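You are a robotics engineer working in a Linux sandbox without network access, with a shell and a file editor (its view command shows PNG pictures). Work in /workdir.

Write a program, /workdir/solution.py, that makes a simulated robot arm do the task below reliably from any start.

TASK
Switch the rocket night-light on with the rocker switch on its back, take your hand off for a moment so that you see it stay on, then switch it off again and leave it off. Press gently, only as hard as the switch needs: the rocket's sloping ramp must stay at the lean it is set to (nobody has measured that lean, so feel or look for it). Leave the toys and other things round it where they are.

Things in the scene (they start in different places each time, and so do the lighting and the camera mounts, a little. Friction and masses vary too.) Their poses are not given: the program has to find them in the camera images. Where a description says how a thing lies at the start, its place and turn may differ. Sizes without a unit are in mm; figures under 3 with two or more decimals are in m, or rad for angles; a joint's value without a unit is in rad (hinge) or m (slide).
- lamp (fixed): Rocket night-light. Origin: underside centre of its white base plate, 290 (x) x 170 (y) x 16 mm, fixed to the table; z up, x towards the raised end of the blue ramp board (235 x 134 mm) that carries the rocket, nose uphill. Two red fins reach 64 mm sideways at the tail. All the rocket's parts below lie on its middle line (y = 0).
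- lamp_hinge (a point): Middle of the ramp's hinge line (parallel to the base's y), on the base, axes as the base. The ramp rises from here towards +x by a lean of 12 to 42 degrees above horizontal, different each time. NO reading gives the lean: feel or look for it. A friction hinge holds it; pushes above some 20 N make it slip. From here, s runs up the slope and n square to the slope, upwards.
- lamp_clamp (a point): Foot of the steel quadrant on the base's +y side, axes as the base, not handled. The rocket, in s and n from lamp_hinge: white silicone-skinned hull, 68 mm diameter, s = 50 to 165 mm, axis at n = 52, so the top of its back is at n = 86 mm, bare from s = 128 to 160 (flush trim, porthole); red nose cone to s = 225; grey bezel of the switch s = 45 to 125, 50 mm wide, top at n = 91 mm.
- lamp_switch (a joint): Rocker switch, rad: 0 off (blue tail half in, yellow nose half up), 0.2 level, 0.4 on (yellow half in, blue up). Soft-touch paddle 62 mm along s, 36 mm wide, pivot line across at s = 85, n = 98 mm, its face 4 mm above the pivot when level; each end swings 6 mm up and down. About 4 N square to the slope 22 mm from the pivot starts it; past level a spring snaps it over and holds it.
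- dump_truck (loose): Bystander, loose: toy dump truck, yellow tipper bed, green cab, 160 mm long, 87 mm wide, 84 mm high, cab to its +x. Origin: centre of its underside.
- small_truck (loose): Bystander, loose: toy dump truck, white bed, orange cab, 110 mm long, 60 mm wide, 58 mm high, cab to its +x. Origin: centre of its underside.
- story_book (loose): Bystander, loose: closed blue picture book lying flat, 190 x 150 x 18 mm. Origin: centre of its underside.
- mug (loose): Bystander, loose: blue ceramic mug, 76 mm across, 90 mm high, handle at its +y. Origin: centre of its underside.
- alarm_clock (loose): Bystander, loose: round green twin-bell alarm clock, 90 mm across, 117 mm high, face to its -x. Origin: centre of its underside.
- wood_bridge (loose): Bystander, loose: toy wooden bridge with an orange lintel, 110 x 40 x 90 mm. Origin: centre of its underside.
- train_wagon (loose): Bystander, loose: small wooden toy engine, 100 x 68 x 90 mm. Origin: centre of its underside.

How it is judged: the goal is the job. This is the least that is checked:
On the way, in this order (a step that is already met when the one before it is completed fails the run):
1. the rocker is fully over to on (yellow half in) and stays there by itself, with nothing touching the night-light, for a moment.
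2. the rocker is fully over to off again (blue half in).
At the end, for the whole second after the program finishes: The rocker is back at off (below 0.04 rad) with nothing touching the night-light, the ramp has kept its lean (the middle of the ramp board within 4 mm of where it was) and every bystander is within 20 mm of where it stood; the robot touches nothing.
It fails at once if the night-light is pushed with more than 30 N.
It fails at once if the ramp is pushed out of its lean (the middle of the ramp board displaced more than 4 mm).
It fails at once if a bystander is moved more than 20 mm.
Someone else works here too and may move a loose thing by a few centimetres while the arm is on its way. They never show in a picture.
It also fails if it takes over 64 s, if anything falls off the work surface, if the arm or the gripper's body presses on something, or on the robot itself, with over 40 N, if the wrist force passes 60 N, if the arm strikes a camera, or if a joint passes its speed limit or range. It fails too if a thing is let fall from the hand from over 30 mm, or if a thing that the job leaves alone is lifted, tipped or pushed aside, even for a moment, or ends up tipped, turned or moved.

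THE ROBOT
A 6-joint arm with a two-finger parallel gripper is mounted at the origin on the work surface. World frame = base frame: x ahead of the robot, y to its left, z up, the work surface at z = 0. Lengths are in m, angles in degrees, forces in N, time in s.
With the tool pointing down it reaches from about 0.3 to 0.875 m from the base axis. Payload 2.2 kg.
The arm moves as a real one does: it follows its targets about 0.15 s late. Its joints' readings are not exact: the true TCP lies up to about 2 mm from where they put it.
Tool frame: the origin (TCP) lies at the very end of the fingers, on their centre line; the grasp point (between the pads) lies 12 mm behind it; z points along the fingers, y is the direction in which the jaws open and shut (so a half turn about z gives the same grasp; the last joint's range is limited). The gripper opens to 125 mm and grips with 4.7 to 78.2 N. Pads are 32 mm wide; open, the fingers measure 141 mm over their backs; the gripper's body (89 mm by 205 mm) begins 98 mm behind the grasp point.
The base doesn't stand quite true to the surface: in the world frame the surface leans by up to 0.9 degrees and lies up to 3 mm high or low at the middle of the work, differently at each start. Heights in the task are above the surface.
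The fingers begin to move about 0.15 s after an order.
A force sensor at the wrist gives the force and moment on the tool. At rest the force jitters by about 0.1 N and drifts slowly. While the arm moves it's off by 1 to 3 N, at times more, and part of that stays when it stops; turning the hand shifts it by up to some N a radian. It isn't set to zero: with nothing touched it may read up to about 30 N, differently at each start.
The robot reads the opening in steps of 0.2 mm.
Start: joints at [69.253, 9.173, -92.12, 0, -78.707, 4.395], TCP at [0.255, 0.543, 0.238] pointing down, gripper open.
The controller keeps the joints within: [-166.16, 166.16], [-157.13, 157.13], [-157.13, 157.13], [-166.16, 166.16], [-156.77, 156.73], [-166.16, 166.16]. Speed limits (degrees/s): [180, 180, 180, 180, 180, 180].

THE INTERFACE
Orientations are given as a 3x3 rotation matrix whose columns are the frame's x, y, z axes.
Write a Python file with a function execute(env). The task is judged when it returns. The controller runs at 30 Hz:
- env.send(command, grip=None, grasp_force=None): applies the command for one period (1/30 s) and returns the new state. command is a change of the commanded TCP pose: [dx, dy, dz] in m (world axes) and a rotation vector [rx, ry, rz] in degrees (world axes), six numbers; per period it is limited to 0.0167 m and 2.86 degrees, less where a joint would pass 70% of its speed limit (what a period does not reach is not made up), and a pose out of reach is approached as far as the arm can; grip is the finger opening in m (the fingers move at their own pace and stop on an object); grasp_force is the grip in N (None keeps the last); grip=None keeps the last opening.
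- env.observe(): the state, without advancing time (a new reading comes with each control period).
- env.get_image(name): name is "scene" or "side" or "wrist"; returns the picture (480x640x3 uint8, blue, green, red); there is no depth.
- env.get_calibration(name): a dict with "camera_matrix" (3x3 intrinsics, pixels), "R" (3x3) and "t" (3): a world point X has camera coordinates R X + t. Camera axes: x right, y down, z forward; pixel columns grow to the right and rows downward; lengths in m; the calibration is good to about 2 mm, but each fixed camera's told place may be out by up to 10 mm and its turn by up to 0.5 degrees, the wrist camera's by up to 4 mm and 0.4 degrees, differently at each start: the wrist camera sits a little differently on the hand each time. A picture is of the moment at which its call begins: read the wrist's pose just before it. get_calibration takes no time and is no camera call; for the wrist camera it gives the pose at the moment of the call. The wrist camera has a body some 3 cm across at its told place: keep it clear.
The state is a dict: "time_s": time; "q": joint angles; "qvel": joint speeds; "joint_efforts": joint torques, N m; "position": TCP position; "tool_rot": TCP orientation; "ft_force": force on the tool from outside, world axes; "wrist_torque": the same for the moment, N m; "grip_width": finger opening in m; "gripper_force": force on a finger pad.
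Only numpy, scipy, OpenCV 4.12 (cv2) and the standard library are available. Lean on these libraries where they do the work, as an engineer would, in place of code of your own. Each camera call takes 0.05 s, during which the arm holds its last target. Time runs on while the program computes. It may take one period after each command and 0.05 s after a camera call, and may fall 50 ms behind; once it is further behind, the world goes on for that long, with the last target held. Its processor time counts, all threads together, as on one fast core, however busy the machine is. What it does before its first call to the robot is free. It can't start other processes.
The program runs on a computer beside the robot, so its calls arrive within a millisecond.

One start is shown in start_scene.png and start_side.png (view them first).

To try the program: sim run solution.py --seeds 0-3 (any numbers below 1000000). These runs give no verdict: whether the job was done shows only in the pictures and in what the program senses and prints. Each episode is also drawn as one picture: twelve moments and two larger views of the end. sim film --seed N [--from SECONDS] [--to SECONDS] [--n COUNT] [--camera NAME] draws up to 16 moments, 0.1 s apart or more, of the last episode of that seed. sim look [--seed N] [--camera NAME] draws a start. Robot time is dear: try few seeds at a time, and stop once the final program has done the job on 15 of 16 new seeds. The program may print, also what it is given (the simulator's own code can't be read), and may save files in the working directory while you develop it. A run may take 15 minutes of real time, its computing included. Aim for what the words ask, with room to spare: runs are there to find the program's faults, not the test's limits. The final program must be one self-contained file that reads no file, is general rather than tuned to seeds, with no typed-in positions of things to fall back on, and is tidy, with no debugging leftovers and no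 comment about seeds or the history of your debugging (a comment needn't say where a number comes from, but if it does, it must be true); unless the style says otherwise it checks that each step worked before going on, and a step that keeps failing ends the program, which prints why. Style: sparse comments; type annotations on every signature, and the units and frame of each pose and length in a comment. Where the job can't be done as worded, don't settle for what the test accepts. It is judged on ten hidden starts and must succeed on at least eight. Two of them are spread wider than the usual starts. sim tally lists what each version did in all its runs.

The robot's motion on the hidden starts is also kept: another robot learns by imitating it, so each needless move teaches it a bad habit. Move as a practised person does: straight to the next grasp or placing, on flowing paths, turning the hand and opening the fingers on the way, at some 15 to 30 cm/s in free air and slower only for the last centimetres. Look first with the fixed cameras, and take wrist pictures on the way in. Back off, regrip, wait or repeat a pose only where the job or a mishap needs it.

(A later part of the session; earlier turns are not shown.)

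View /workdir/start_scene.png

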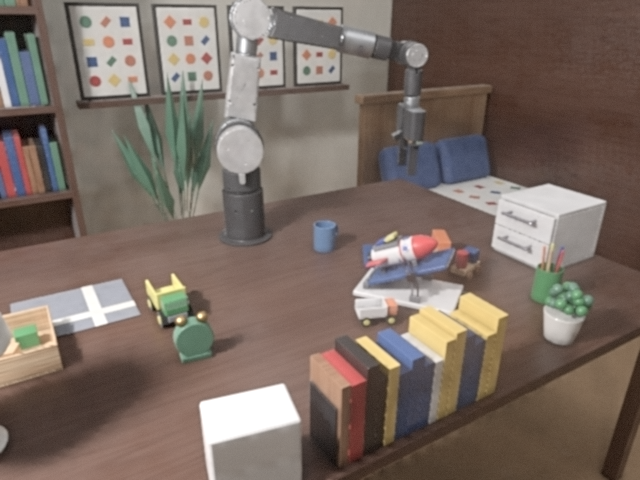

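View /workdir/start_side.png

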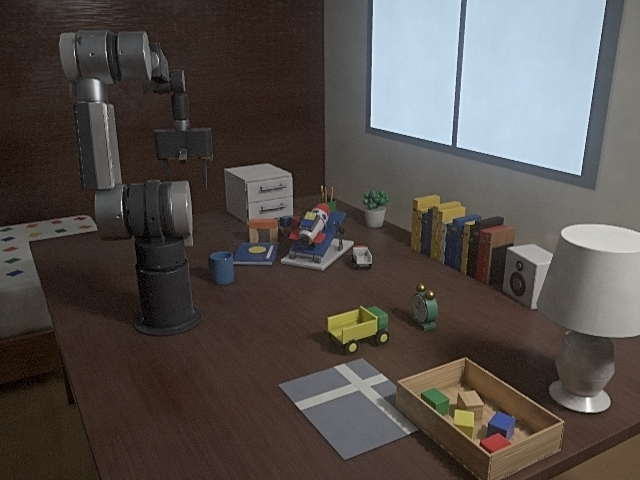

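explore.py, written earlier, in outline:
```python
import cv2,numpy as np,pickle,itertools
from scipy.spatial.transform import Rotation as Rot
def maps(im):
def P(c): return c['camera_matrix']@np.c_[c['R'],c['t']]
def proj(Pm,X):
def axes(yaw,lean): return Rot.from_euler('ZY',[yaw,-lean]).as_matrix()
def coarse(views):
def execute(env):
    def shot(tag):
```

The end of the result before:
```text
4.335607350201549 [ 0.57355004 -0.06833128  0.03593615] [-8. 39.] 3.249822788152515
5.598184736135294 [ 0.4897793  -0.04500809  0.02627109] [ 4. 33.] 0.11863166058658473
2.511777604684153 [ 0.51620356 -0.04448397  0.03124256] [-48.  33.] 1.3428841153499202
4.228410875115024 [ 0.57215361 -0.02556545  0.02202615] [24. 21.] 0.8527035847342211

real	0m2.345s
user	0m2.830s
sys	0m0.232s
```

```bash
cd /workdir; sim run explore.py --seeds 1-3; python3 -c "
import cv2,numpy as np,pickle,glob
rows=[]
for f in sorted(glob.glob('data/e_*')):
    d=pickle.load(open(f,'rb')); ims=[s[3] for s in d['shots']]; print(f,len(ims))
    rows.append(np.hstack([ims[i] for i in (1,4,6)]))
cv2.imwrite('/tmp/m.png',np.vstack(rows))"
```

View /tmp/m.png

```text
seed 1: ran (9.34 s, 0.09 s of it while the program computed)
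  peaks (forces smoothed over 0.04 s; joint_speed as a share of its limit): {'wrist_N': 2.68, 'joint_speed': 0.27}
  printed:
    5.598184736135294 [ 0.4897793  -0.04500809  0.02627109] [ 4. 33.] 0.11863166058658473
    data/e_297826.pkl
seed 2: ran (9.87 s, 0.62 s of it while the program computed)
  peaks (forces smoothed over 0.04 s; joint_speed as a share of its limit): {'wrist_N': 2.15, 'joint_speed': 0.35}
  printed:
    2.511777604684153 [ 0.51620356 -0.04448397  0.03124256] [-48.  33.] 1.3428841153499202
    data/e_277155.pkl
seed 3: ran (9.37 s, 0.12 s of it while the program computed)
  peaks (forces smoothed over 0.04 s; joint_speed as a share of its limit): {'wrist_N': 2.81, 'joint_speed': 0.24}
  printed:
    4.228410875115024 [ 0.57215361 -0.02556545  0.02202615] [24. 21.] 0.8527035847342211
    data/e_274042.pkl
seed 1 drawn, picture: /workdir/pics/film_7_1.png
seed 2 drawn, picture: /workdir/pics/film_7_2.png
seed 3 drawn, picture: /workdir/pics/film_7_3.png
3 run
data/e_274042.pkl 7
data/e_277155.pkl 7
data/e_297826.pkl 7
```

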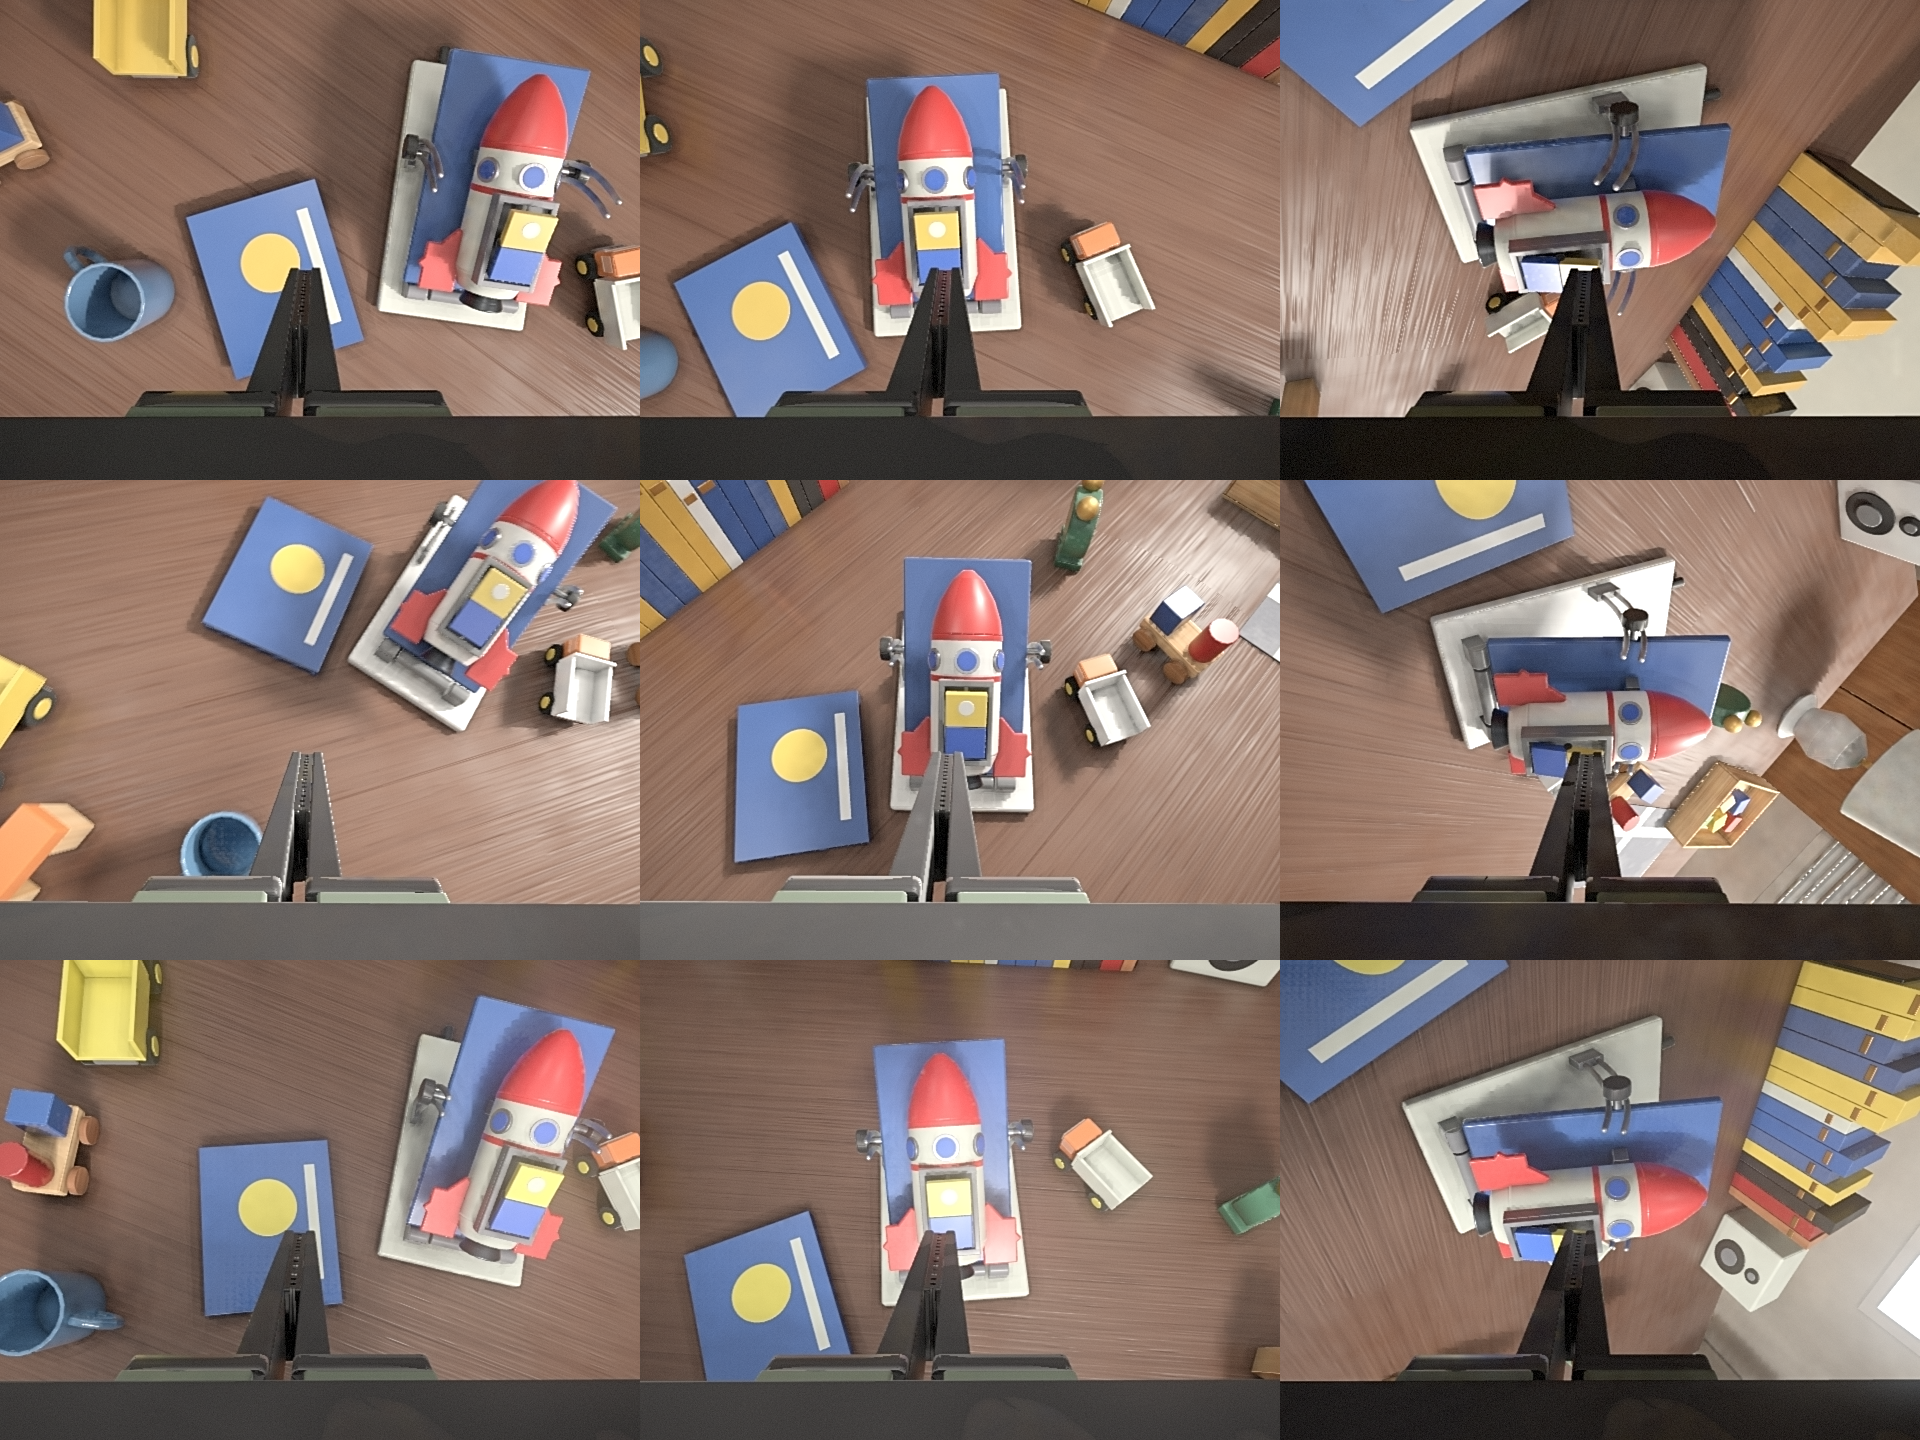

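```bash
cd /workdir; python3 -c "
import cv2,numpy as np,pickle,glob
from scipy.spatial.transform import Rotation as Rot
np.set_printoptions(precision=2,suppress=True,linewidth=160)
rows=[]
for f in sorted(glob.glob('data/e_*')):
    d=pickle.load(open(f,'rb')); ims=[s[3] for s in d['shots']]
    rows.append(cv2.resize(ims[5][:400,170:470],None,fx=2,fy=2,interpolation=cv2.INTER_CUBIC))
    print(f)
    for t,s,c,_ in d['shots'][3:6]:
        print(t,s['tool_rot'].T@(-c['R'].T@c['t']-s['position'])*1000)
    for s,cp,cR in d['log'][:160:6]: print('%.2f'%s['time_s'],(s['position']-cp)*1000,Rot.from_matrix(s['tool_rot']@cR.T).as_rotvec(degrees=True),s['ft_force'],s['q'])
cv2.imwrite('/tmp/m.png',np.hstack(rows))"; python3 -c "import matplotlib"
```

View /tmp/m.png

```text
data/e_274042.pkl
mv [  81.47    7.38 -205.78]
a [  81.47    7.37 -205.77]
b [  81.48    7.38 -205.77]
0.25 [-0.11  0.2  -0.01] [-0.01  0.01  0.02] [ 3.48 -0.07  0.15] [ 69.24   9.17 -92.12   0.13 -78.71   4.39]
0.45 [-4.33  8.61  0.73] [-0.08  0.14  0.6 ] [2.93 0.53 0.24] [ 69.13   8.85 -92.32   0.07 -78.63   4.39]
0.65 [-8.62 15.91 -0.85] [-0.41  0.33  1.16] [3.58 0.72 0.41] [ 68.04   7.06 -94.27  -0.22 -78.07   4.38]
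0.85 [-12.17  22.69  -1.34] [-0.61  0.5   1.65] [ 3.56  2.8  -0.65] [ 65.91   3.82 -97.53  -0.63 -77.14   4.2 ]
1.05 [-15.44  28.67  -1.42] [-0.74  0.65  2.08] [ 3.21  0.98 -1.63] [  62.75   -0.46 -101.59   -1.09  -76.05    3.7 ]
1.25 [-18.07  33.31  -1.43] [-0.84  0.77  2.42] [ 3.15 -0.44  1.17] [  58.44   -5.33 -105.92   -1.5   -74.94    2.6 ]
1.45 [-19.93  36.56  -1.38] [-0.9   0.83  2.65] [ 5.44 -0.74  0.78] [  52.88  -10.29 -110.     -1.69  -73.88    0.65]
1.65 [-20.42  37.87  -1.19] [-1.03  0.77  2.8 ] [ 2.4  -0.4   1.36] [  46.04  -14.76 -113.35   -1.62  -72.84   -2.37]
1.85 [-20.97  38.31  -1.19] [-1.06  0.78  2.82] [ 3.34 -2.52  0.79] [  38.12  -18.17 -115.65   -0.86  -71.74   -6.44]
2.10 [-13.32  23.61   0.11] [-0.85  0.4   1.69] [ 3.85 -4.11  1.38] [  27.5   -20.34 -116.8     0.76  -70.25  -12.31]
2.30 [-20.56  33.37  -2.57] [-1.08  0.82  2.5 ] [ 5.17 -0.97 -0.38] [  20.75  -20.54 -116.78    2.44  -69.2   -16.53]
2.55 [-17.4   26.69  -1.75] [-0.91  0.66  1.96] [1.79 0.34 0.91] [  12.37  -19.53 -115.61    4.73  -67.88  -21.58]
2.80 [-11.26  15.38  -0.8 ] [-0.77  0.38  1.12] [ 5.26 -3.68  0.2 ] [   4.94  -17.37 -113.59    6.97  -66.61  -25.97]
3.00 [-12.81  17.92  -1.09] [-0.77  0.47  1.34] [ 3.41 -0.95  0.03] [   1.01  -15.78 -112.15    8.45  -65.99  -28.38]
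3.25 [-6.92  9.44 -0.51] [-0.45  0.24  0.69] [ 3.96 -0.79  0.03] [  -2.65  -13.82 -110.4     9.93  -65.35  -30.48]
3.45 [-1.52  2.44 -0.2 ] [-0.25  0.04  0.19] [ 3.46 -1.44  0.5 ] [  -4.2   -12.73 -109.46   10.58  -65.03  -31.37]
3.65 [0.29 0.26 0.04] [-0.13 -0.03  0.03] [ 3.88 -1.19  0.58] [  -4.52  -12.49 -109.24   10.77  -64.97  -31.58]
3.85 [0.61 0.22 0.21] [-0.12 -0.06  0.03] [ 3.66 -1.09  0.48] [  -4.54  -12.47 -109.21   10.79  -64.95  -31.6 ]
4.10 [-0.49 -0.77  4.64] [-0.12 -0.1  -0.  ] [ 3.35 -0.86  0.83] [  -4.56  -12.43 -109.2    10.79  -64.89  -31.6 ]
4.30 [-2.35 -3.76 16.28] [-0.15 -0.32 -0.13] [ 4.39 -1.3   1.71] [  -4.46  -11.73 -109.51   10.81  -63.64  -31.6 ]
4.50 [-5.45 -3.71 18.46] [-0.11 -0.06 -0.08] [ 3.37 -0.59  0.59] [  -3.9    -9.95 -110.59   10.91  -61.    -31.6 ]
4.70 [-5.37 -2.94 16.59] [-0.1   0.01 -0.02] [ 4.42 -0.63  1.41] [  -3.26   -7.67 -111.52   11.06  -57.81  -31.65]
4.90 [-2.99 -1.63  9.08] [-0.1   0.03 -0.  ] [ 3.47 -0.31 -0.4 ] [  -2.78   -5.61 -112.1    11.23  -55.14  -31.73]
5.10 [ 0.04 -0.35  0.84] [-0.11  0.   -0.  ] [ 3.94 -1.37  0.15] [  -2.58   -4.7  -112.3    11.3   -53.99  -31.77]
5.30 [ 1.07 -0.31  1.01] [-0.12 -0.13 -0.02] [ 3.76 -0.99  0.31] [  -2.57   -4.68 -112.29   11.31  -53.84  -31.78]
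5.55 [ 0.84 -0.37  0.33] [-0.07 -0.08 -0.08] [ 4.09 -1.15  0.16] [  -2.57   -4.64 -112.32   11.31  -53.82  -31.78]
5.75 [ 2.35 -2.75 -1.81] [ 1.47 -0.05 -2.06] [ 4.28 -1.11  0.85] [  -2.22   -4.64 -112.35   10.81  -53.82  -32.04]
data/e_277155.pkl
mv [  81.47    7.39 -205.76]
a [  81.46    7.39 -205.76]
b [  81.47    7.4  -205.76]
0.76 [-0.11  0.19 -0.03] [-0.    0.02  0.04] [ -0.1   -2.92 -10.75] [ 69.25   9.54 -92.7    0.13 -78.71   4.4 ]
0.96 [-2.52  8.84  1.83] [0.13 0.37 1.41] [ -0.55  -2.3  -10.07] [ 69.24   9.15 -92.84  -0.07 -78.64   4.89]
1.16 [-4.38 19.37  5.94] [0.48 0.65 3.04] [ -1.05  -3.   -10.47] [ 68.83   7.01 -94.6   -1.02 -78.04   7.36]
1.36 [-7.09 26.47  6.02] [0.42 1.07 4.47] [ -1.35  -3.19 -12.8 ] [ 68.06   3.56 -98.1   -2.7  -77.16  11.91]
1.56 [-9.57 32.27  5.81] [0.3  1.4  5.66] [ -0.72  -1.53 -11.59] [  66.96   -0.94 -102.58   -5.12  -76.27   18.24]
1.76 [-11.49  36.75   5.71] [0.17 1.63 6.59] [  0.15  -4.97 -11.12] [  65.48   -6.08 -107.5    -8.15  -75.68   25.93]
1.96 [-12.84  39.98   5.63] [0.04 1.77 7.24] [ -2.4   -3.68 -10.23] [  63.57  -11.38 -112.37  -11.63  -75.53   34.45]
2.16 [-13.16  42.9    5.64] [0.04 1.76 7.66] [ -1.44  -2.97 -10.57] [  61.1   -16.41 -116.83  -15.35  -75.66   43.25]
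2.36 [-13.34  43.45   5.55] [-0.11  1.75  7.76] [ -2.15  -2.72 -10.76] [  57.97  -20.74 -120.61  -19.06  -76.18   51.8 ]
2.61 [-7.93 30.15  7.07] [-0.23  0.84  5.26] [ -1.55  -5.24 -10.61] [  53.14  -24.68 -124.11  -23.36  -76.77   61.25]
2.81 [-11.48  39.52   5.9 ] [-0.34  1.42  6.85] [ -4.18  -3.47 -12.79] [  49.59  -26.25 -125.63  -25.85  -76.79   66.99]
3.06 [-9.67 32.27  6.39] [-0.5   1.11  5.46] [ -3.9   -3.36 -10.52] [  44.51  -27.19 -126.83  -28.74  -76.65   73.48]
3.31 [-5.39 21.94  8.36] [-0.58  0.42  3.48] [ -1.3   -6.49 -10.26] [  39.24  -27.02 -127.17  -31.32  -75.96   79.22]
3.51 [-6.68 23.42  5.88] [-0.78  0.75  3.75] [ -2.43  -2.51 -10.53] [  36.12  -26.26 -127.15  -32.69  -75.33   82.61]
3.76 [-1.87 14.95  7.51] [-0.79  0.14  1.98] [ -3.7   -2.27 -10.81] [  32.94  -25.14 -126.59  -34.01  -74.66   85.82]
3.96 [1.47 8.01 8.66] [-0.79 -0.34  0.59] [ -2.74  -3.15 -11.02] [  31.5   -24.55 -126.28  -34.61  -74.35   87.26]
4.16 [2.69 5.54 9.11] [-0.74 -0.56  0.06] [ -3.64  -2.89 -10.8 ] [  31.19  -24.43 -126.2   -34.73  -74.27   87.61]
4.36 [2.86 5.4  9.29] [-0.74 -0.59  0.03] [ -3.28  -3.03 -10.99] [  31.17  -24.42 -126.19  -34.75  -74.26   87.64]
4.61 [ 1.5   7.18 13.27] [-0.72 -0.63  0.01] [ -3.46  -3.2  -10.49] [  31.12  -24.4  -126.19  -34.76  -74.19   87.65]
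4.81 [-1.17 11.95 23.34] [-0.65 -0.79  0.02] [ -2.75  -1.75 -11.03] [  30.23  -23.89 -126.68  -34.95  -72.72   87.6 ]
5.01 [-4.01 13.12 25.87] [-0.75 -0.61 -0.03] [ -3.47  -3.77 -12.17] [  28.21  -22.53 -128.08  -35.41  -69.53   87.51]
5.21 [-3.79 12.16 24.35] [-0.8  -0.53 -0.03] [ -3.14  -3.7  -12.47] [  25.84  -20.62 -129.41  -36.12  -65.66   87.51]
5.41 [-1.31  8.64 17.24] [-0.82 -0.47 -0.06] [ -4.01  -2.1  -11.76] [  23.89  -18.77 -130.37  -36.86  -62.37   87.72]
5.61 [2.16 5.19 9.94] [-0.79 -0.52 -0.05] [ -3.41  -2.95 -11.28] [  23.08  -17.95 -130.71  -37.23  -60.94   87.86]
5.81 [3.21 5.52 9.94] [-0.74 -0.64  0.03] [ -3.3   -2.93 -10.96] [  23.05  -17.93 -130.72  -37.29  -60.75   87.88]
6.06 [2.96 5.37 9.45] [-0.72 -0.67 -0.02] [ -3.49  -3.09 -10.7 ] [  23.04  -17.91 -130.75  -37.28  -60.73   87.89]
6.26 [0.3  2.54 6.38] [-0.07 -2.25 -1.52] [ -3.71  -3.98 -11.48] [  23.01  -17.52 -130.48  -37.05  -60.94   86.71]
data/e_297826.pkl
mv [  81.45    7.39 -205.76]
a [  81.46    7.4  -205.76]
b [  81.47    7.39 -205.77]
0.23 [-0.05  0.19 -0.04] [-0.01  0.01  0.02] [ 1.22 -7.1  -3.33] [ 69.26   9.18 -92.71   0.14 -78.7    4.39]
0.42 [-1.92  9.6   1.64] [-0.07  0.25  0.81] [ 0.92 -6.21 -2.66] [ 69.22   8.77 -92.9    0.01 -78.57   4.59]
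0.62 [-3.21 19.98  3.3 ] [-0.14  0.5   1.67] [ 0.61 -5.58 -3.5 ] [ 68.6    6.44 -95.1   -0.57 -77.71   5.56]
0.82 [-5.27 27.63  3.38] [-0.37  0.84  2.42] [ 0.27 -6.84 -3.62] [ 67.43   2.21 -99.35  -1.53 -76.35   7.3 ]
1.02 [-7.23 33.8   3.37] [-0.58  1.1   3.06] [-0.4  -7.33 -3.27] [  65.68   -3.59 -104.91   -2.87  -74.77    9.6 ]
1.23 [-8.77 38.56  3.44] [-0.73  1.29  3.56] [-1.16 -7.16 -3.04] [  63.25  -10.6  -111.13   -4.5   -73.32   12.15]
1.43 [-9.93 41.9   3.48] [-0.84  1.41  3.92] [ 1.91 -6.77 -4.28] [  59.97  -18.47 -117.49   -6.26  -72.23   14.49]
1.62 [-10.63  43.87   3.5 ] [-0.91  1.44  4.13] [-2.24 -6.5  -4.68] [  55.63  -26.75 -123.5    -7.89  -71.57   16.1 ]
1.82 [-10.89  44.54   3.48] [-0.92  1.41  4.15] [-1.24 -6.92 -1.56] [  49.94  -34.92 -128.75   -9.06  -71.17   16.47]
2.08 [-6.26 29.58  4.91] [-0.62  0.6   2.63] [ -0.97 -11.49  -3.83] [  40.78  -43.78 -133.74   -9.44  -70.57   14.59]
2.27 [-9.4  40.08  3.59] [-0.96  1.02  3.7 ] [-1.64 -7.15 -2.95] [  33.71  -48.18 -135.98   -8.55  -69.6    11.79]
2.52 [-7.53 33.16  4.29] [-0.8   0.64  2.93] [-4.78 -5.53 -3.02] [  23.31  -52.07 -137.78   -6.17  -67.8     6.88]
2.77 [-4.49 21.36  5.06] [-0.63  0.17  1.66] [ -4.53 -10.23  -2.98] [  12.45  -53.57 -138.43   -2.68  -65.39    1.12]
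2.98 [-5.52 24.09  4.57] [-0.73  0.24  1.97] [-6.25 -7.54 -4.9 ] [   6.19  -53.62 -138.46   -0.03  -63.74   -2.62]
3.23 [-3.46 14.24  3.91] [-0.47 -0.09  0.95] [-4.1  -7.   -5.51] [   0.01  -52.98 -138.28    2.74  -62.02   -6.22]
3.42 [0.3  6.89 5.26] [-0.22 -0.49  0.2 ] [-4.17 -7.67 -4.65] [  -2.68  -52.22 -137.89    4.09  -61.08   -7.87]
3.62 [2.13 4.8  5.35] [-0.07 -0.56  0.01] [-4.86 -7.5  -5.3 ] [  -3.23  -51.81 -137.7     4.47  -60.83   -8.28]
3.83 [2.64 4.89 5.51] [-0.06 -0.58  0.03] [-4.99 -7.36 -5.3 ] [  -3.25  -51.71 -137.65    4.51  -60.77   -8.33]
4.08 [0.57 4.41 9.67] [-0.06 -0.63 -0.01] [-5.56 -7.21 -5.07] [  -3.28  -51.65 -137.63    4.51  -60.67   -8.33]
4.28 [-3.91  3.13 20.6 ] [-0.05 -0.85 -0.12] [-4.61 -7.52 -4.24] [  -3.23  -50.53 -137.96    4.51  -59.     -8.29]
4.47 [-7.66  3.48 22.35] [ 0.03 -0.6  -0.1 ] [-5.15 -7.39 -4.42] [  -2.83  -47.71 -139.01    4.5   -55.37   -8.18]
4.67 [-7.24  3.55 20.54] [ 0.03 -0.51 -0.1 ] [-4.55 -8.74 -5.61] [  -2.42  -43.93 -139.83    4.49  -50.83   -8.11]
4.88 [-3.43  3.64 12.95] [-0.   -0.4  -0.11] [-4.33 -7.5  -5.04] [  -2.11  -40.38 -140.28    4.49  -46.93   -8.1 ]
5.08 [1.66 4.17 5.72] [-0.03 -0.46 -0.07] [-5.26 -7.31 -5.32] [  -1.95  -38.84 -140.4     4.49  -45.21   -8.11]
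5.28 [2.95 4.4  6.27] [-0.04 -0.65 -0.05] [-4.95 -7.42 -4.71] [  -1.9   -38.79 -140.39    4.49  -44.98   -8.1 ]
5.53 [3.05 4.4  6.12] [ 0.01 -0.66 -0.09] [-4.86 -7.59 -4.58] [  -1.89  -38.78 -140.4     4.49  -44.95   -8.1 ]
5.72 [3.83 1.22 4.17] [ 1.79 -1.17 -1.73] [-5.02 -7.78 -4.91] [  -1.36  -38.72 -140.4     3.64  -45.02   -7.98]
Traceback (most recent call last):
  File "<string>", line 1, in <module>
    import matplotlib
ModuleNotFoundError: No module named 'matplotlib'
```

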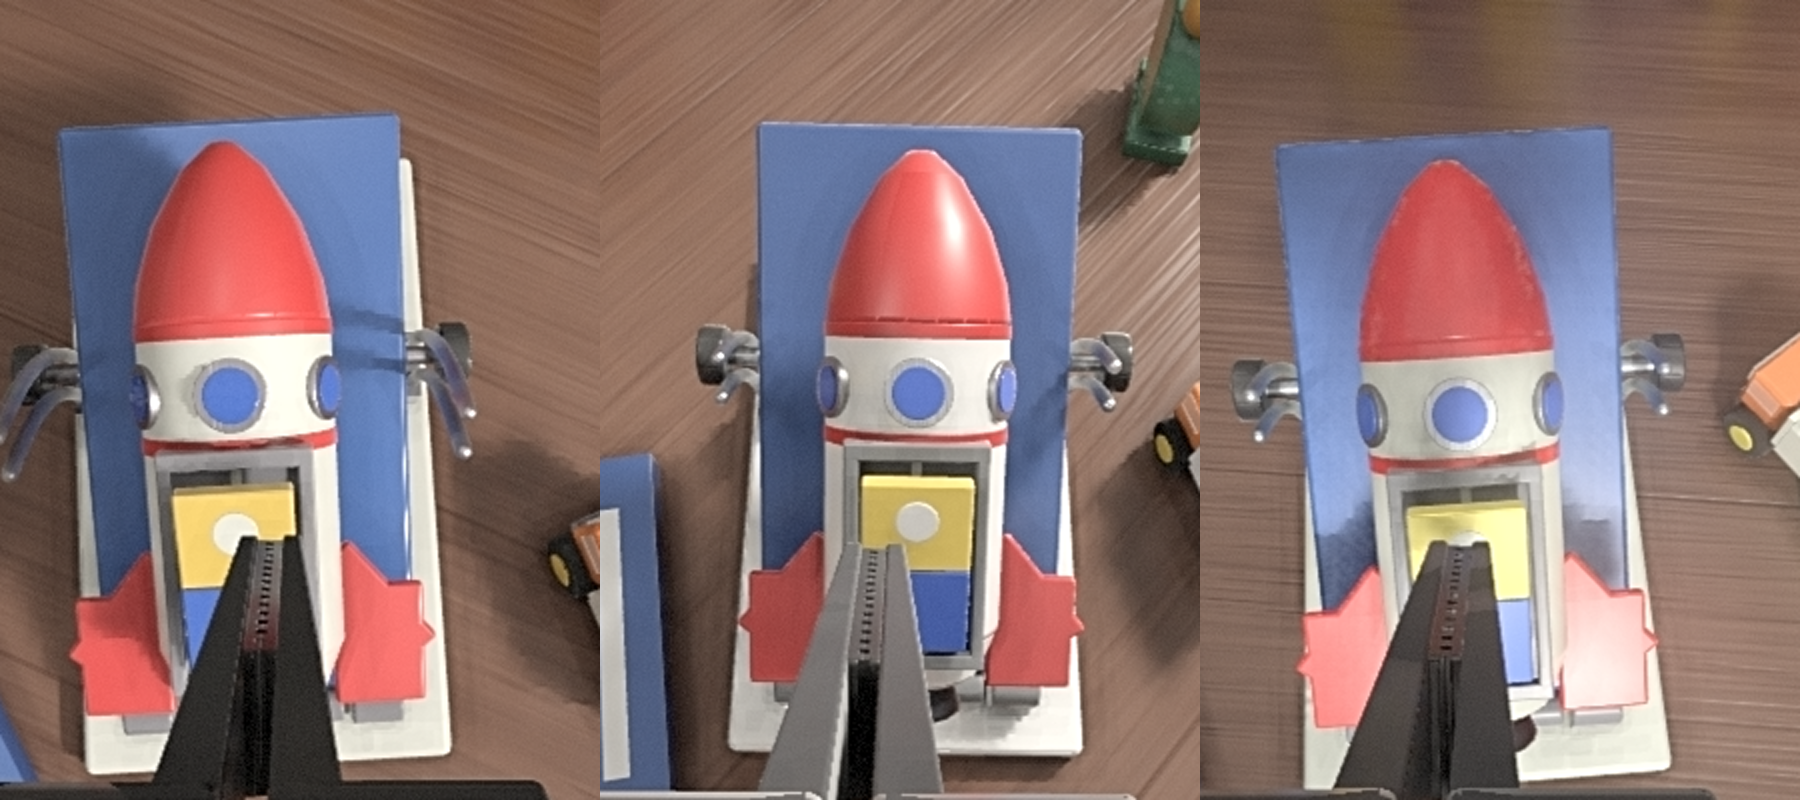

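```bash
cd /workdir; cat > geo.py <<'E'
import cv2,numpy as np,pickle,glob
from scipy.spatial.transform import Rotation as Rot
from scipy.optimize import least_squares
from explore import P,proj,axes
np.set_printoptions(precision=2,suppress=True,linewidth=160)
def box(s0,s1,w,n0,n1): return np.array([[s,y,n] for s in(s0,s1) for y in(-w,w) for n in(n0,n1)],float)
def lathe(prof): return np.array([[s,r*np.cos(a),52+r*np.sin(a)] for s,r in prof for a in np.linspace(0,2*np.pi,24,endpoint=False)])
G0=dict(b0=5,b1=240,bn0=0,bn1=8,r1=32,r2=26,r3=17,r4=4,ps=145,pr=8.5,pn=88,th=6,hx=-20,hz=-10)
def parts(g,lean,ang=0):
    Rp=Rot.from_euler('y',ang-.2).as_matrix()
    pad=lambda a,b:box(a,b,18,4-g['th'],4)@Rp.T+[85,0,98]
    a=np.linspace(0,2*np.pi,16,endpoint=False)
    return dict(yel=(pad(0,31),(-1,.5,.5),[]),blu=(pad(-31,0),(1,0,-1),[]),
      port=(np.c_[g['ps']+g['pr']*np.cos(a),g['pr']*np.sin(a),0*a+g['pn']],(1,0,-1),[]),
      nose=(lathe([(165,34),(180,g['r1']),(195,g['r2']),(210,g['r3']),(225,g['r4'])]),(0,-1,1),['hull']),
      hull=(lathe([(35,35),(167,35)]),None,[]),fin=(box(40,100,68,48,56),None,[]),
      board=(box(g['b0'],g['b0']+235,67,g['bn0'],g['bn1']),(1,0,-1),['hull','nose','fin']),
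      base=(box(g['hx'],g['hx']+290,85,g['hz']-16,g['hz'])@Rot.from_euler('y',lean).as_matrix().T,(.5,.3,-.2),['hull','nose','fin','board']))
def world(x,q): return x[:3]+q@Rot.from_euler('ZXY',[x[3],x[5],-x[4]]).as_matrix().T/1000
def meas(x,g,Pm,im,rng):
    ps=parts(g,x[4]); hulls={}; out=[]
    for k,(v,_,_) in ps.items():
        uv=proj(Pm,world(x,v)).astype(np.float32); i=cv2.convexHull(uv,returnPoints=False)[:,0]; hulls[k]=(i,uv[i])
    for k,(v,ch,occ) in ps.items():
        if ch is None: continue
        i,uv=hulls[k]; C=im@np.array(ch,np.float32)
        for a,b,ua,ub in zip(i,np.roll(i,-1),uv,np.roll(uv,-1,0)):
            L=np.linalg.norm(ub-ua); nr=np.array([ub[1]-ua[1],ua[0]-ub[0]])/L; m=max(1,int(L/8)) if L>2.5 else 0
            for t in (np.arange(m)+.5)/max(m,1):
                p=proj(Pm,world(x,v[a]*(1-t)+v[b]*t))
                if not(5<p[0]<635 and 5<p[1]<385) or (p[1]>255 and abs(p[0]-305)<30+(p[1]-255)*.3): continue
                if any(cv2.pointPolygonTest(hulls[o][1],tuple(p),True)>-2 for o in occ): continue
                d=np.arange(-rng,rng+.1,.5); q=(p+d[:,None]*nr).astype(np.float32)
                pr=cv2.remap(C,q[None,:,0],q[None,:,1],cv2.INTER_LINEAR)[0]; gr=-np.gradient(pr)*2
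                j=np.argmax(gr*np.exp(-.5*(d/rng)**2))
                if gr[j]>5: out.append((k,a,b,t,q[j],nr))
    return out
def resid(x,g,Pm,ms):
    ps=parts(g,x[4]); X=np.array([ps[k][0][a]*(1-t)+ps[k][0][b]*t for k,a,b,t,_,_ in ms])
    return ((proj(Pm,world(x,X))-np.array([m[4] for m in ms]))*np.array([m[5] for m in ms])).sum(1)
D=[pickle.load(open(f,'rb')) for f in sorted(glob.glob('data/e_*'))]
V=[[(s[2],cv2.GaussianBlur(s[3],(0,0),1).astype(np.float32),s[3]) for s in d['shots'][1:]] for d in D]
z=np.concatenate([np.r_[d['pose'][0],d['pose'][1:],0,np.zeros(6)] for d in D]+[list(G0.values())])
def cam(c,e):
    Q=Rot.from_rotvec(e[3:]).as_matrix(); return c['camera_matrix']@np.c_[Q@c['R'],Q@c['t']+e[:3]]
def un(z): return z[:36].reshape(3,12),dict(zip(G0,z[36:]))
for it,rng in enumerate([25,18,12,8,6,4,4]):
    xs,g=un(z); M=[[meas(x,g,cam(c,x[6:]),im,rng) for c,im,_ in v] for x,v in zip(xs,V)]
    def F(z):
        xs,g=un(z); return np.concatenate([resid(x,g,cam(c,x[6:]),m) for x,v,mm in zip(xs,V,M) for (c,_,_),m in zip(v,mm)]+[(xs[:,6:]/[.002,.002,.002,.004,.004,.004]).ravel(),xs[:,5]/.01,(z[36:]-list(G0.values()))/(10 if it>1 else 1)])
    r=least_squares(F,z,loss='cauchy',f_scale=rng/5,x_scale='jac',max_nfev=12); z=r.x; xs,g=un(z)
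    print(np.median(abs(r.fun)),{k:round(float(v),1) for k,v in g.items()})
for x in xs: print(x[:3]*1000,np.degrees(x[3:6]),x[6:9]*1000,np.degrees(x[9:]))
rows=[]
for x,v in zip(xs,V):
    row=[]
    for c,_,im in (v[0],v[3],v[5]):
        im=im.copy()
        for k,(q,ch,_) in parts(g,x[4]).items():
            if ch: cv2.polylines(im,[(cv2.convexHull(proj(cam(c,x[6:]),world(x,q)).astype(np.float32))*16).astype(np.int32)],True,(0,255,0),1,cv2.LINE_AA,4)
        row.append(im)
    rows.append(np.hstack(row))
cv2.imwrite('/tmp/m.png',np.vstack(rows))
E
time python3 geo.py
```

View /tmp/m.png

```text
0.647585222287336 {'b0': 10.3, 'b1': 240.0, 'bn0': -3.6, 'bn1': 4.9, 'r1': 32.1, 'r2': 27.1, 'r3': 18.8, 'r4': 5.5, 'ps': 146.0, 'pr': 10.4, 'pn': 86.1, 'th': 3.9, 'hx': -29.4, 'hz': -16.6}
0.4330311971058853 {'b0': 11.8, 'b1': 240.0, 'bn0': -4.2, 'bn1': 5.7, 'r1': 32.5, 'r2': 27.6, 'r3': 20.4, 'r4': 7.4, 'ps': 143.0, 'pr': 8.8, 'pn': 87.3, 'th': 4.1, 'hx': -28.2, 'hz': -17.9}
0.4480338084615075 {'b0': 11.4, 'b1': 240.0, 'bn0': -4.1, 'bn1': 5.1, 'r1': 32.3, 'r2': 27.5, 'r3': 19.9, 'r4': 7.6, 'ps': 142.3, 'pr': 9.0, 'pn': 87.1, 'th': 3.7, 'hx': -28.4, 'hz': -18.2}
0.4591385709096073 {'b0': 11.4, 'b1': 240.0, 'bn0': -4.1, 'bn1': 4.9, 'r1': 32.3, 'r2': 27.5, 'r3': 19.8, 'r4': 7.6, 'ps': 142.2, 'pr': 8.9, 'pn': 87.1, 'th': 3.7, 'hx': -28.4, 'hz': -18.2}
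0.4632929321883972 {'b0': 11.3, 'b1': 240.0, 'bn0': -4.0, 'bn1': 4.8, 'r1': 32.3, 'r2': 27.4, 'r3': 19.7, 'r4': 7.4, 'ps': 142.2, 'pr': 9.0, 'pn': 87.1, 'th': 3.8, 'hx': -28.5, 'hz': -18.2}
0.4361018885364829 {'b0': 11.2, 'b1': 240.0, 'bn0': -4.0, 'bn1': 4.6, 'r1': 32.3, 'r2': 27.3, 'r3': 19.8, 'r4': 7.2, 'ps': 142.1, 'pr': 8.9, 'pn': 87.0, 'th': 3.8, 'hx': -28.5, 'hz': -18.2}
0.434840320421517 {'b0': 11.3, 'b1': 240.0, 'bn0': -4.0, 'bn1': 4.7, 'r1': 32.3, 'r2': 27.4, 'r3': 19.8, 'r4': 7.3, 'ps': 142.2, 'pr': 8.9, 'pn': 87.0, 'th': 3.9, 'hx': -28.5, 'hz': -18.4}
[569.52 -23.97  20.3 ] [27.08 15.27 -0.36] [ -3.53   9.8  -15.01] [-0.22 -0.18  0.11]
[515.05 -52.73  28.35] [-49.1   29.02   0.99] [-3.73 10.14 -5.21] [ 0.23  0.22 -0.17]
[483.83 -46.25  31.4 ] [ 8.   28.57  0.05] [-4.68  5.08 -5.06] [-0.31 -0.02 -0.09]

real	1m1.972s
user	1m17.900s
sys	0m1.069s
```

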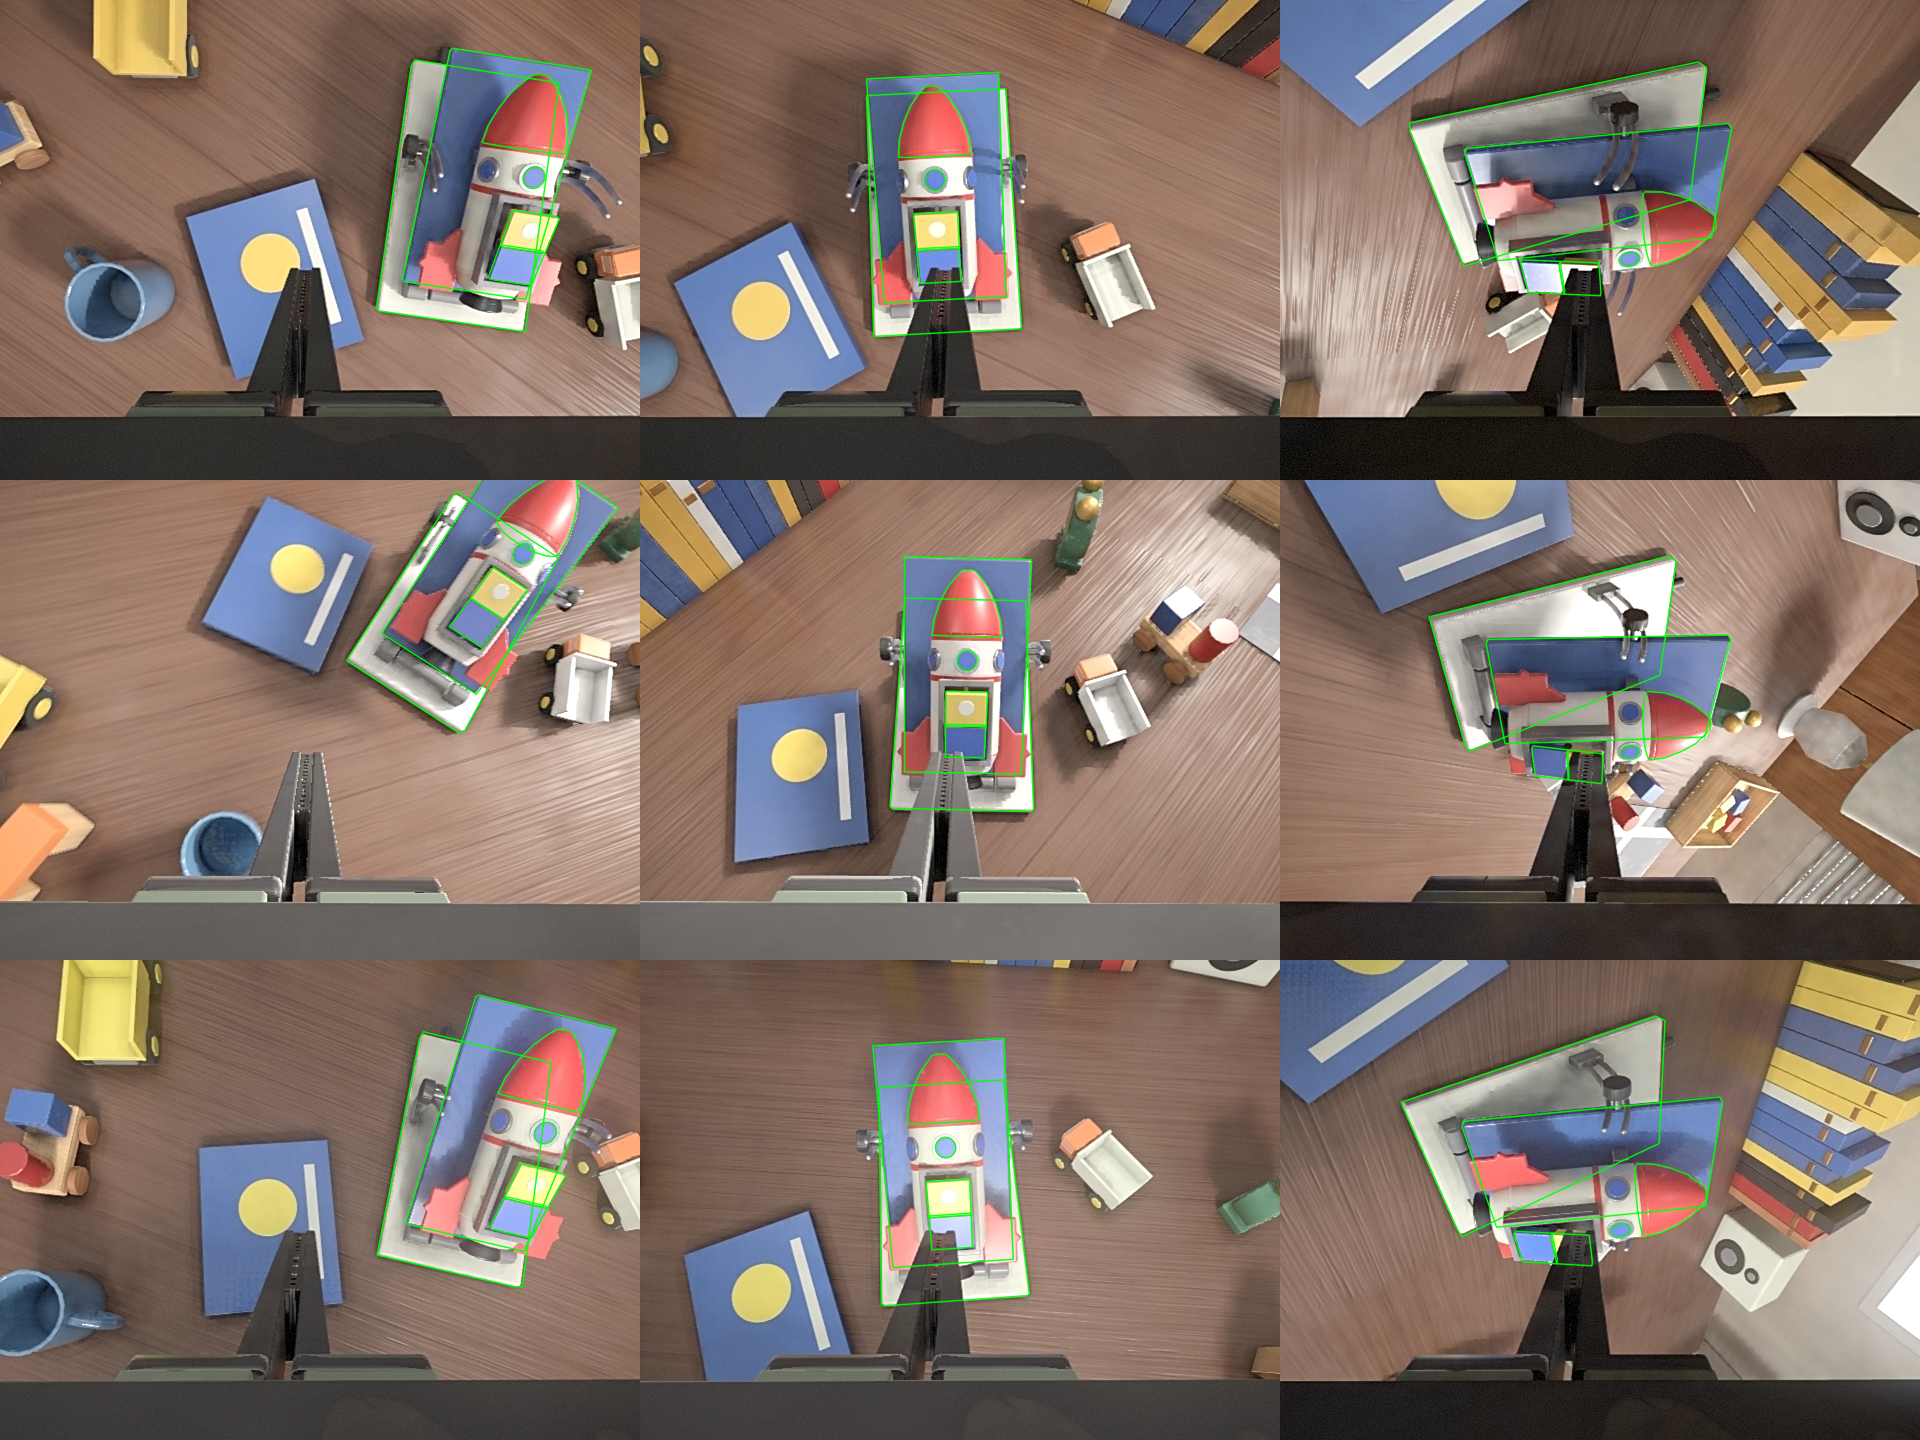

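```bash
cd /workdir; python3 - <<'E'
src=open('geo.py').read().split("z=np.concatenate")[0]
exec(src)
g=dict(b0=11.3,bn0=-4,bn1=4.7,r1=32.3,r2=27.4,r3=19.8,r4=7.3,ps=142.2,pr=8.9,pn=87,th=3.9,hx=-28.5,hz=-18.4)
for d,v in zip(D,V):
    print()
    for (c,im,_),sh in zip(v,d['shots'][1:]):
        x=np.r_[d['pose'][0],d['pose'][1:],0]
        for rng in (25,18,10,6,4):
            m=meas(x,g,P(c),im,rng); r=least_squares(lambda x:resid(x,g,P(c),m),x,loss='cauchy',f_scale=rng/5,x_scale='jac',max_nfev=15); x=r.x
        print(sh[0],x[:3]*1000,np.degrees(x[3:]),world(x,np.array([85,0,102]))*1000,'%.2f'%np.median(abs(r.fun)),'v',np.abs(sh[1]['qvel']).max().round())
E
```

```text

mv [556.77 -26.9   33.96] [27.01 15.01 -0.27] [606.11  -1.1  154.5 ] 0.34 v 39.0
mv [555.4  -25.12  34.67] [26.95 15.    0.23] [605.29  -0.31 155.19] 0.04 v 30.0
mv [555.18 -24.96  34.55] [26.98 15.   -0.02] [604.8    0.35 155.07] 0.04 v 19.0
a [555.31 -24.9   34.13] [27.03 15.1  -0.18] [604.56   0.66 154.75] 0.03 v 0.0
b [555.94 -24.67  34.07] [27.05 15.22 -0.17] [604.97   0.78 154.8 ] 0.04 v 0.0
c [557.86 -25.99  36.72] [26.47 15.02 -0.81] [606.93   0.35 157.25] 0.37 v 0.0

mv [508.16 -47.86  31.82] [-49.26  29.33   0.93] [522.31 -67.52 162.37] 0.45 v 31.0
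mv [508.61 -46.39  31.48] [-49.1   29.23   0.81] [523.17 -66.02 161.99] 0.26 v 24.0
mv [509.51 -45.62  30.61] [-48.97  29.31   0.77] [524.07 -65.03 161.15] 0.06 v 16.0
a [509.52 -44.46  30.53] [-48.87  29.32   0.72] [524.18 -63.74 161.08] 0.06 v 0.0
b [508.85 -43.49  31.76] [-48.81  28.96   0.68] [524.13 -63.31 162.15] 0.36 v 0.0
c [508.05 -50.92  33.67] [-48.77  29.3    0.99] [522.3  -70.62 164.2 ] 0.07 v 0.0

mv [474.45 -44.75  34.5 ] [ 8.06 28.24 -0.07] [500.78 -40.85 164.58] 0.41 v 48.0
mv [474.21 -42.85  34.54] [ 8.04 28.29  0.26] [500.55 -39.72 164.64] 0.11 v 45.0
mv [474.14 -42.65  34.49] [ 8.03 28.29  0.1 ] [500.41 -39.18 164.59] 0.44 v 31.0
a [474.57 -42.37  33.73] [ 8.07 28.26  0.02] [500.89 -38.67 163.82] 0.10 v 0.0
b [474.54 -42.14  34.78] [ 8.17 28.19  0.14] [501.03 -38.66 164.83] 0.41 v 0.0
c [475.64 -53.38  36.55] [ 8.16 28.42 -2.07] [500.92 -45.   166.63] 0.48 v 0.0
```

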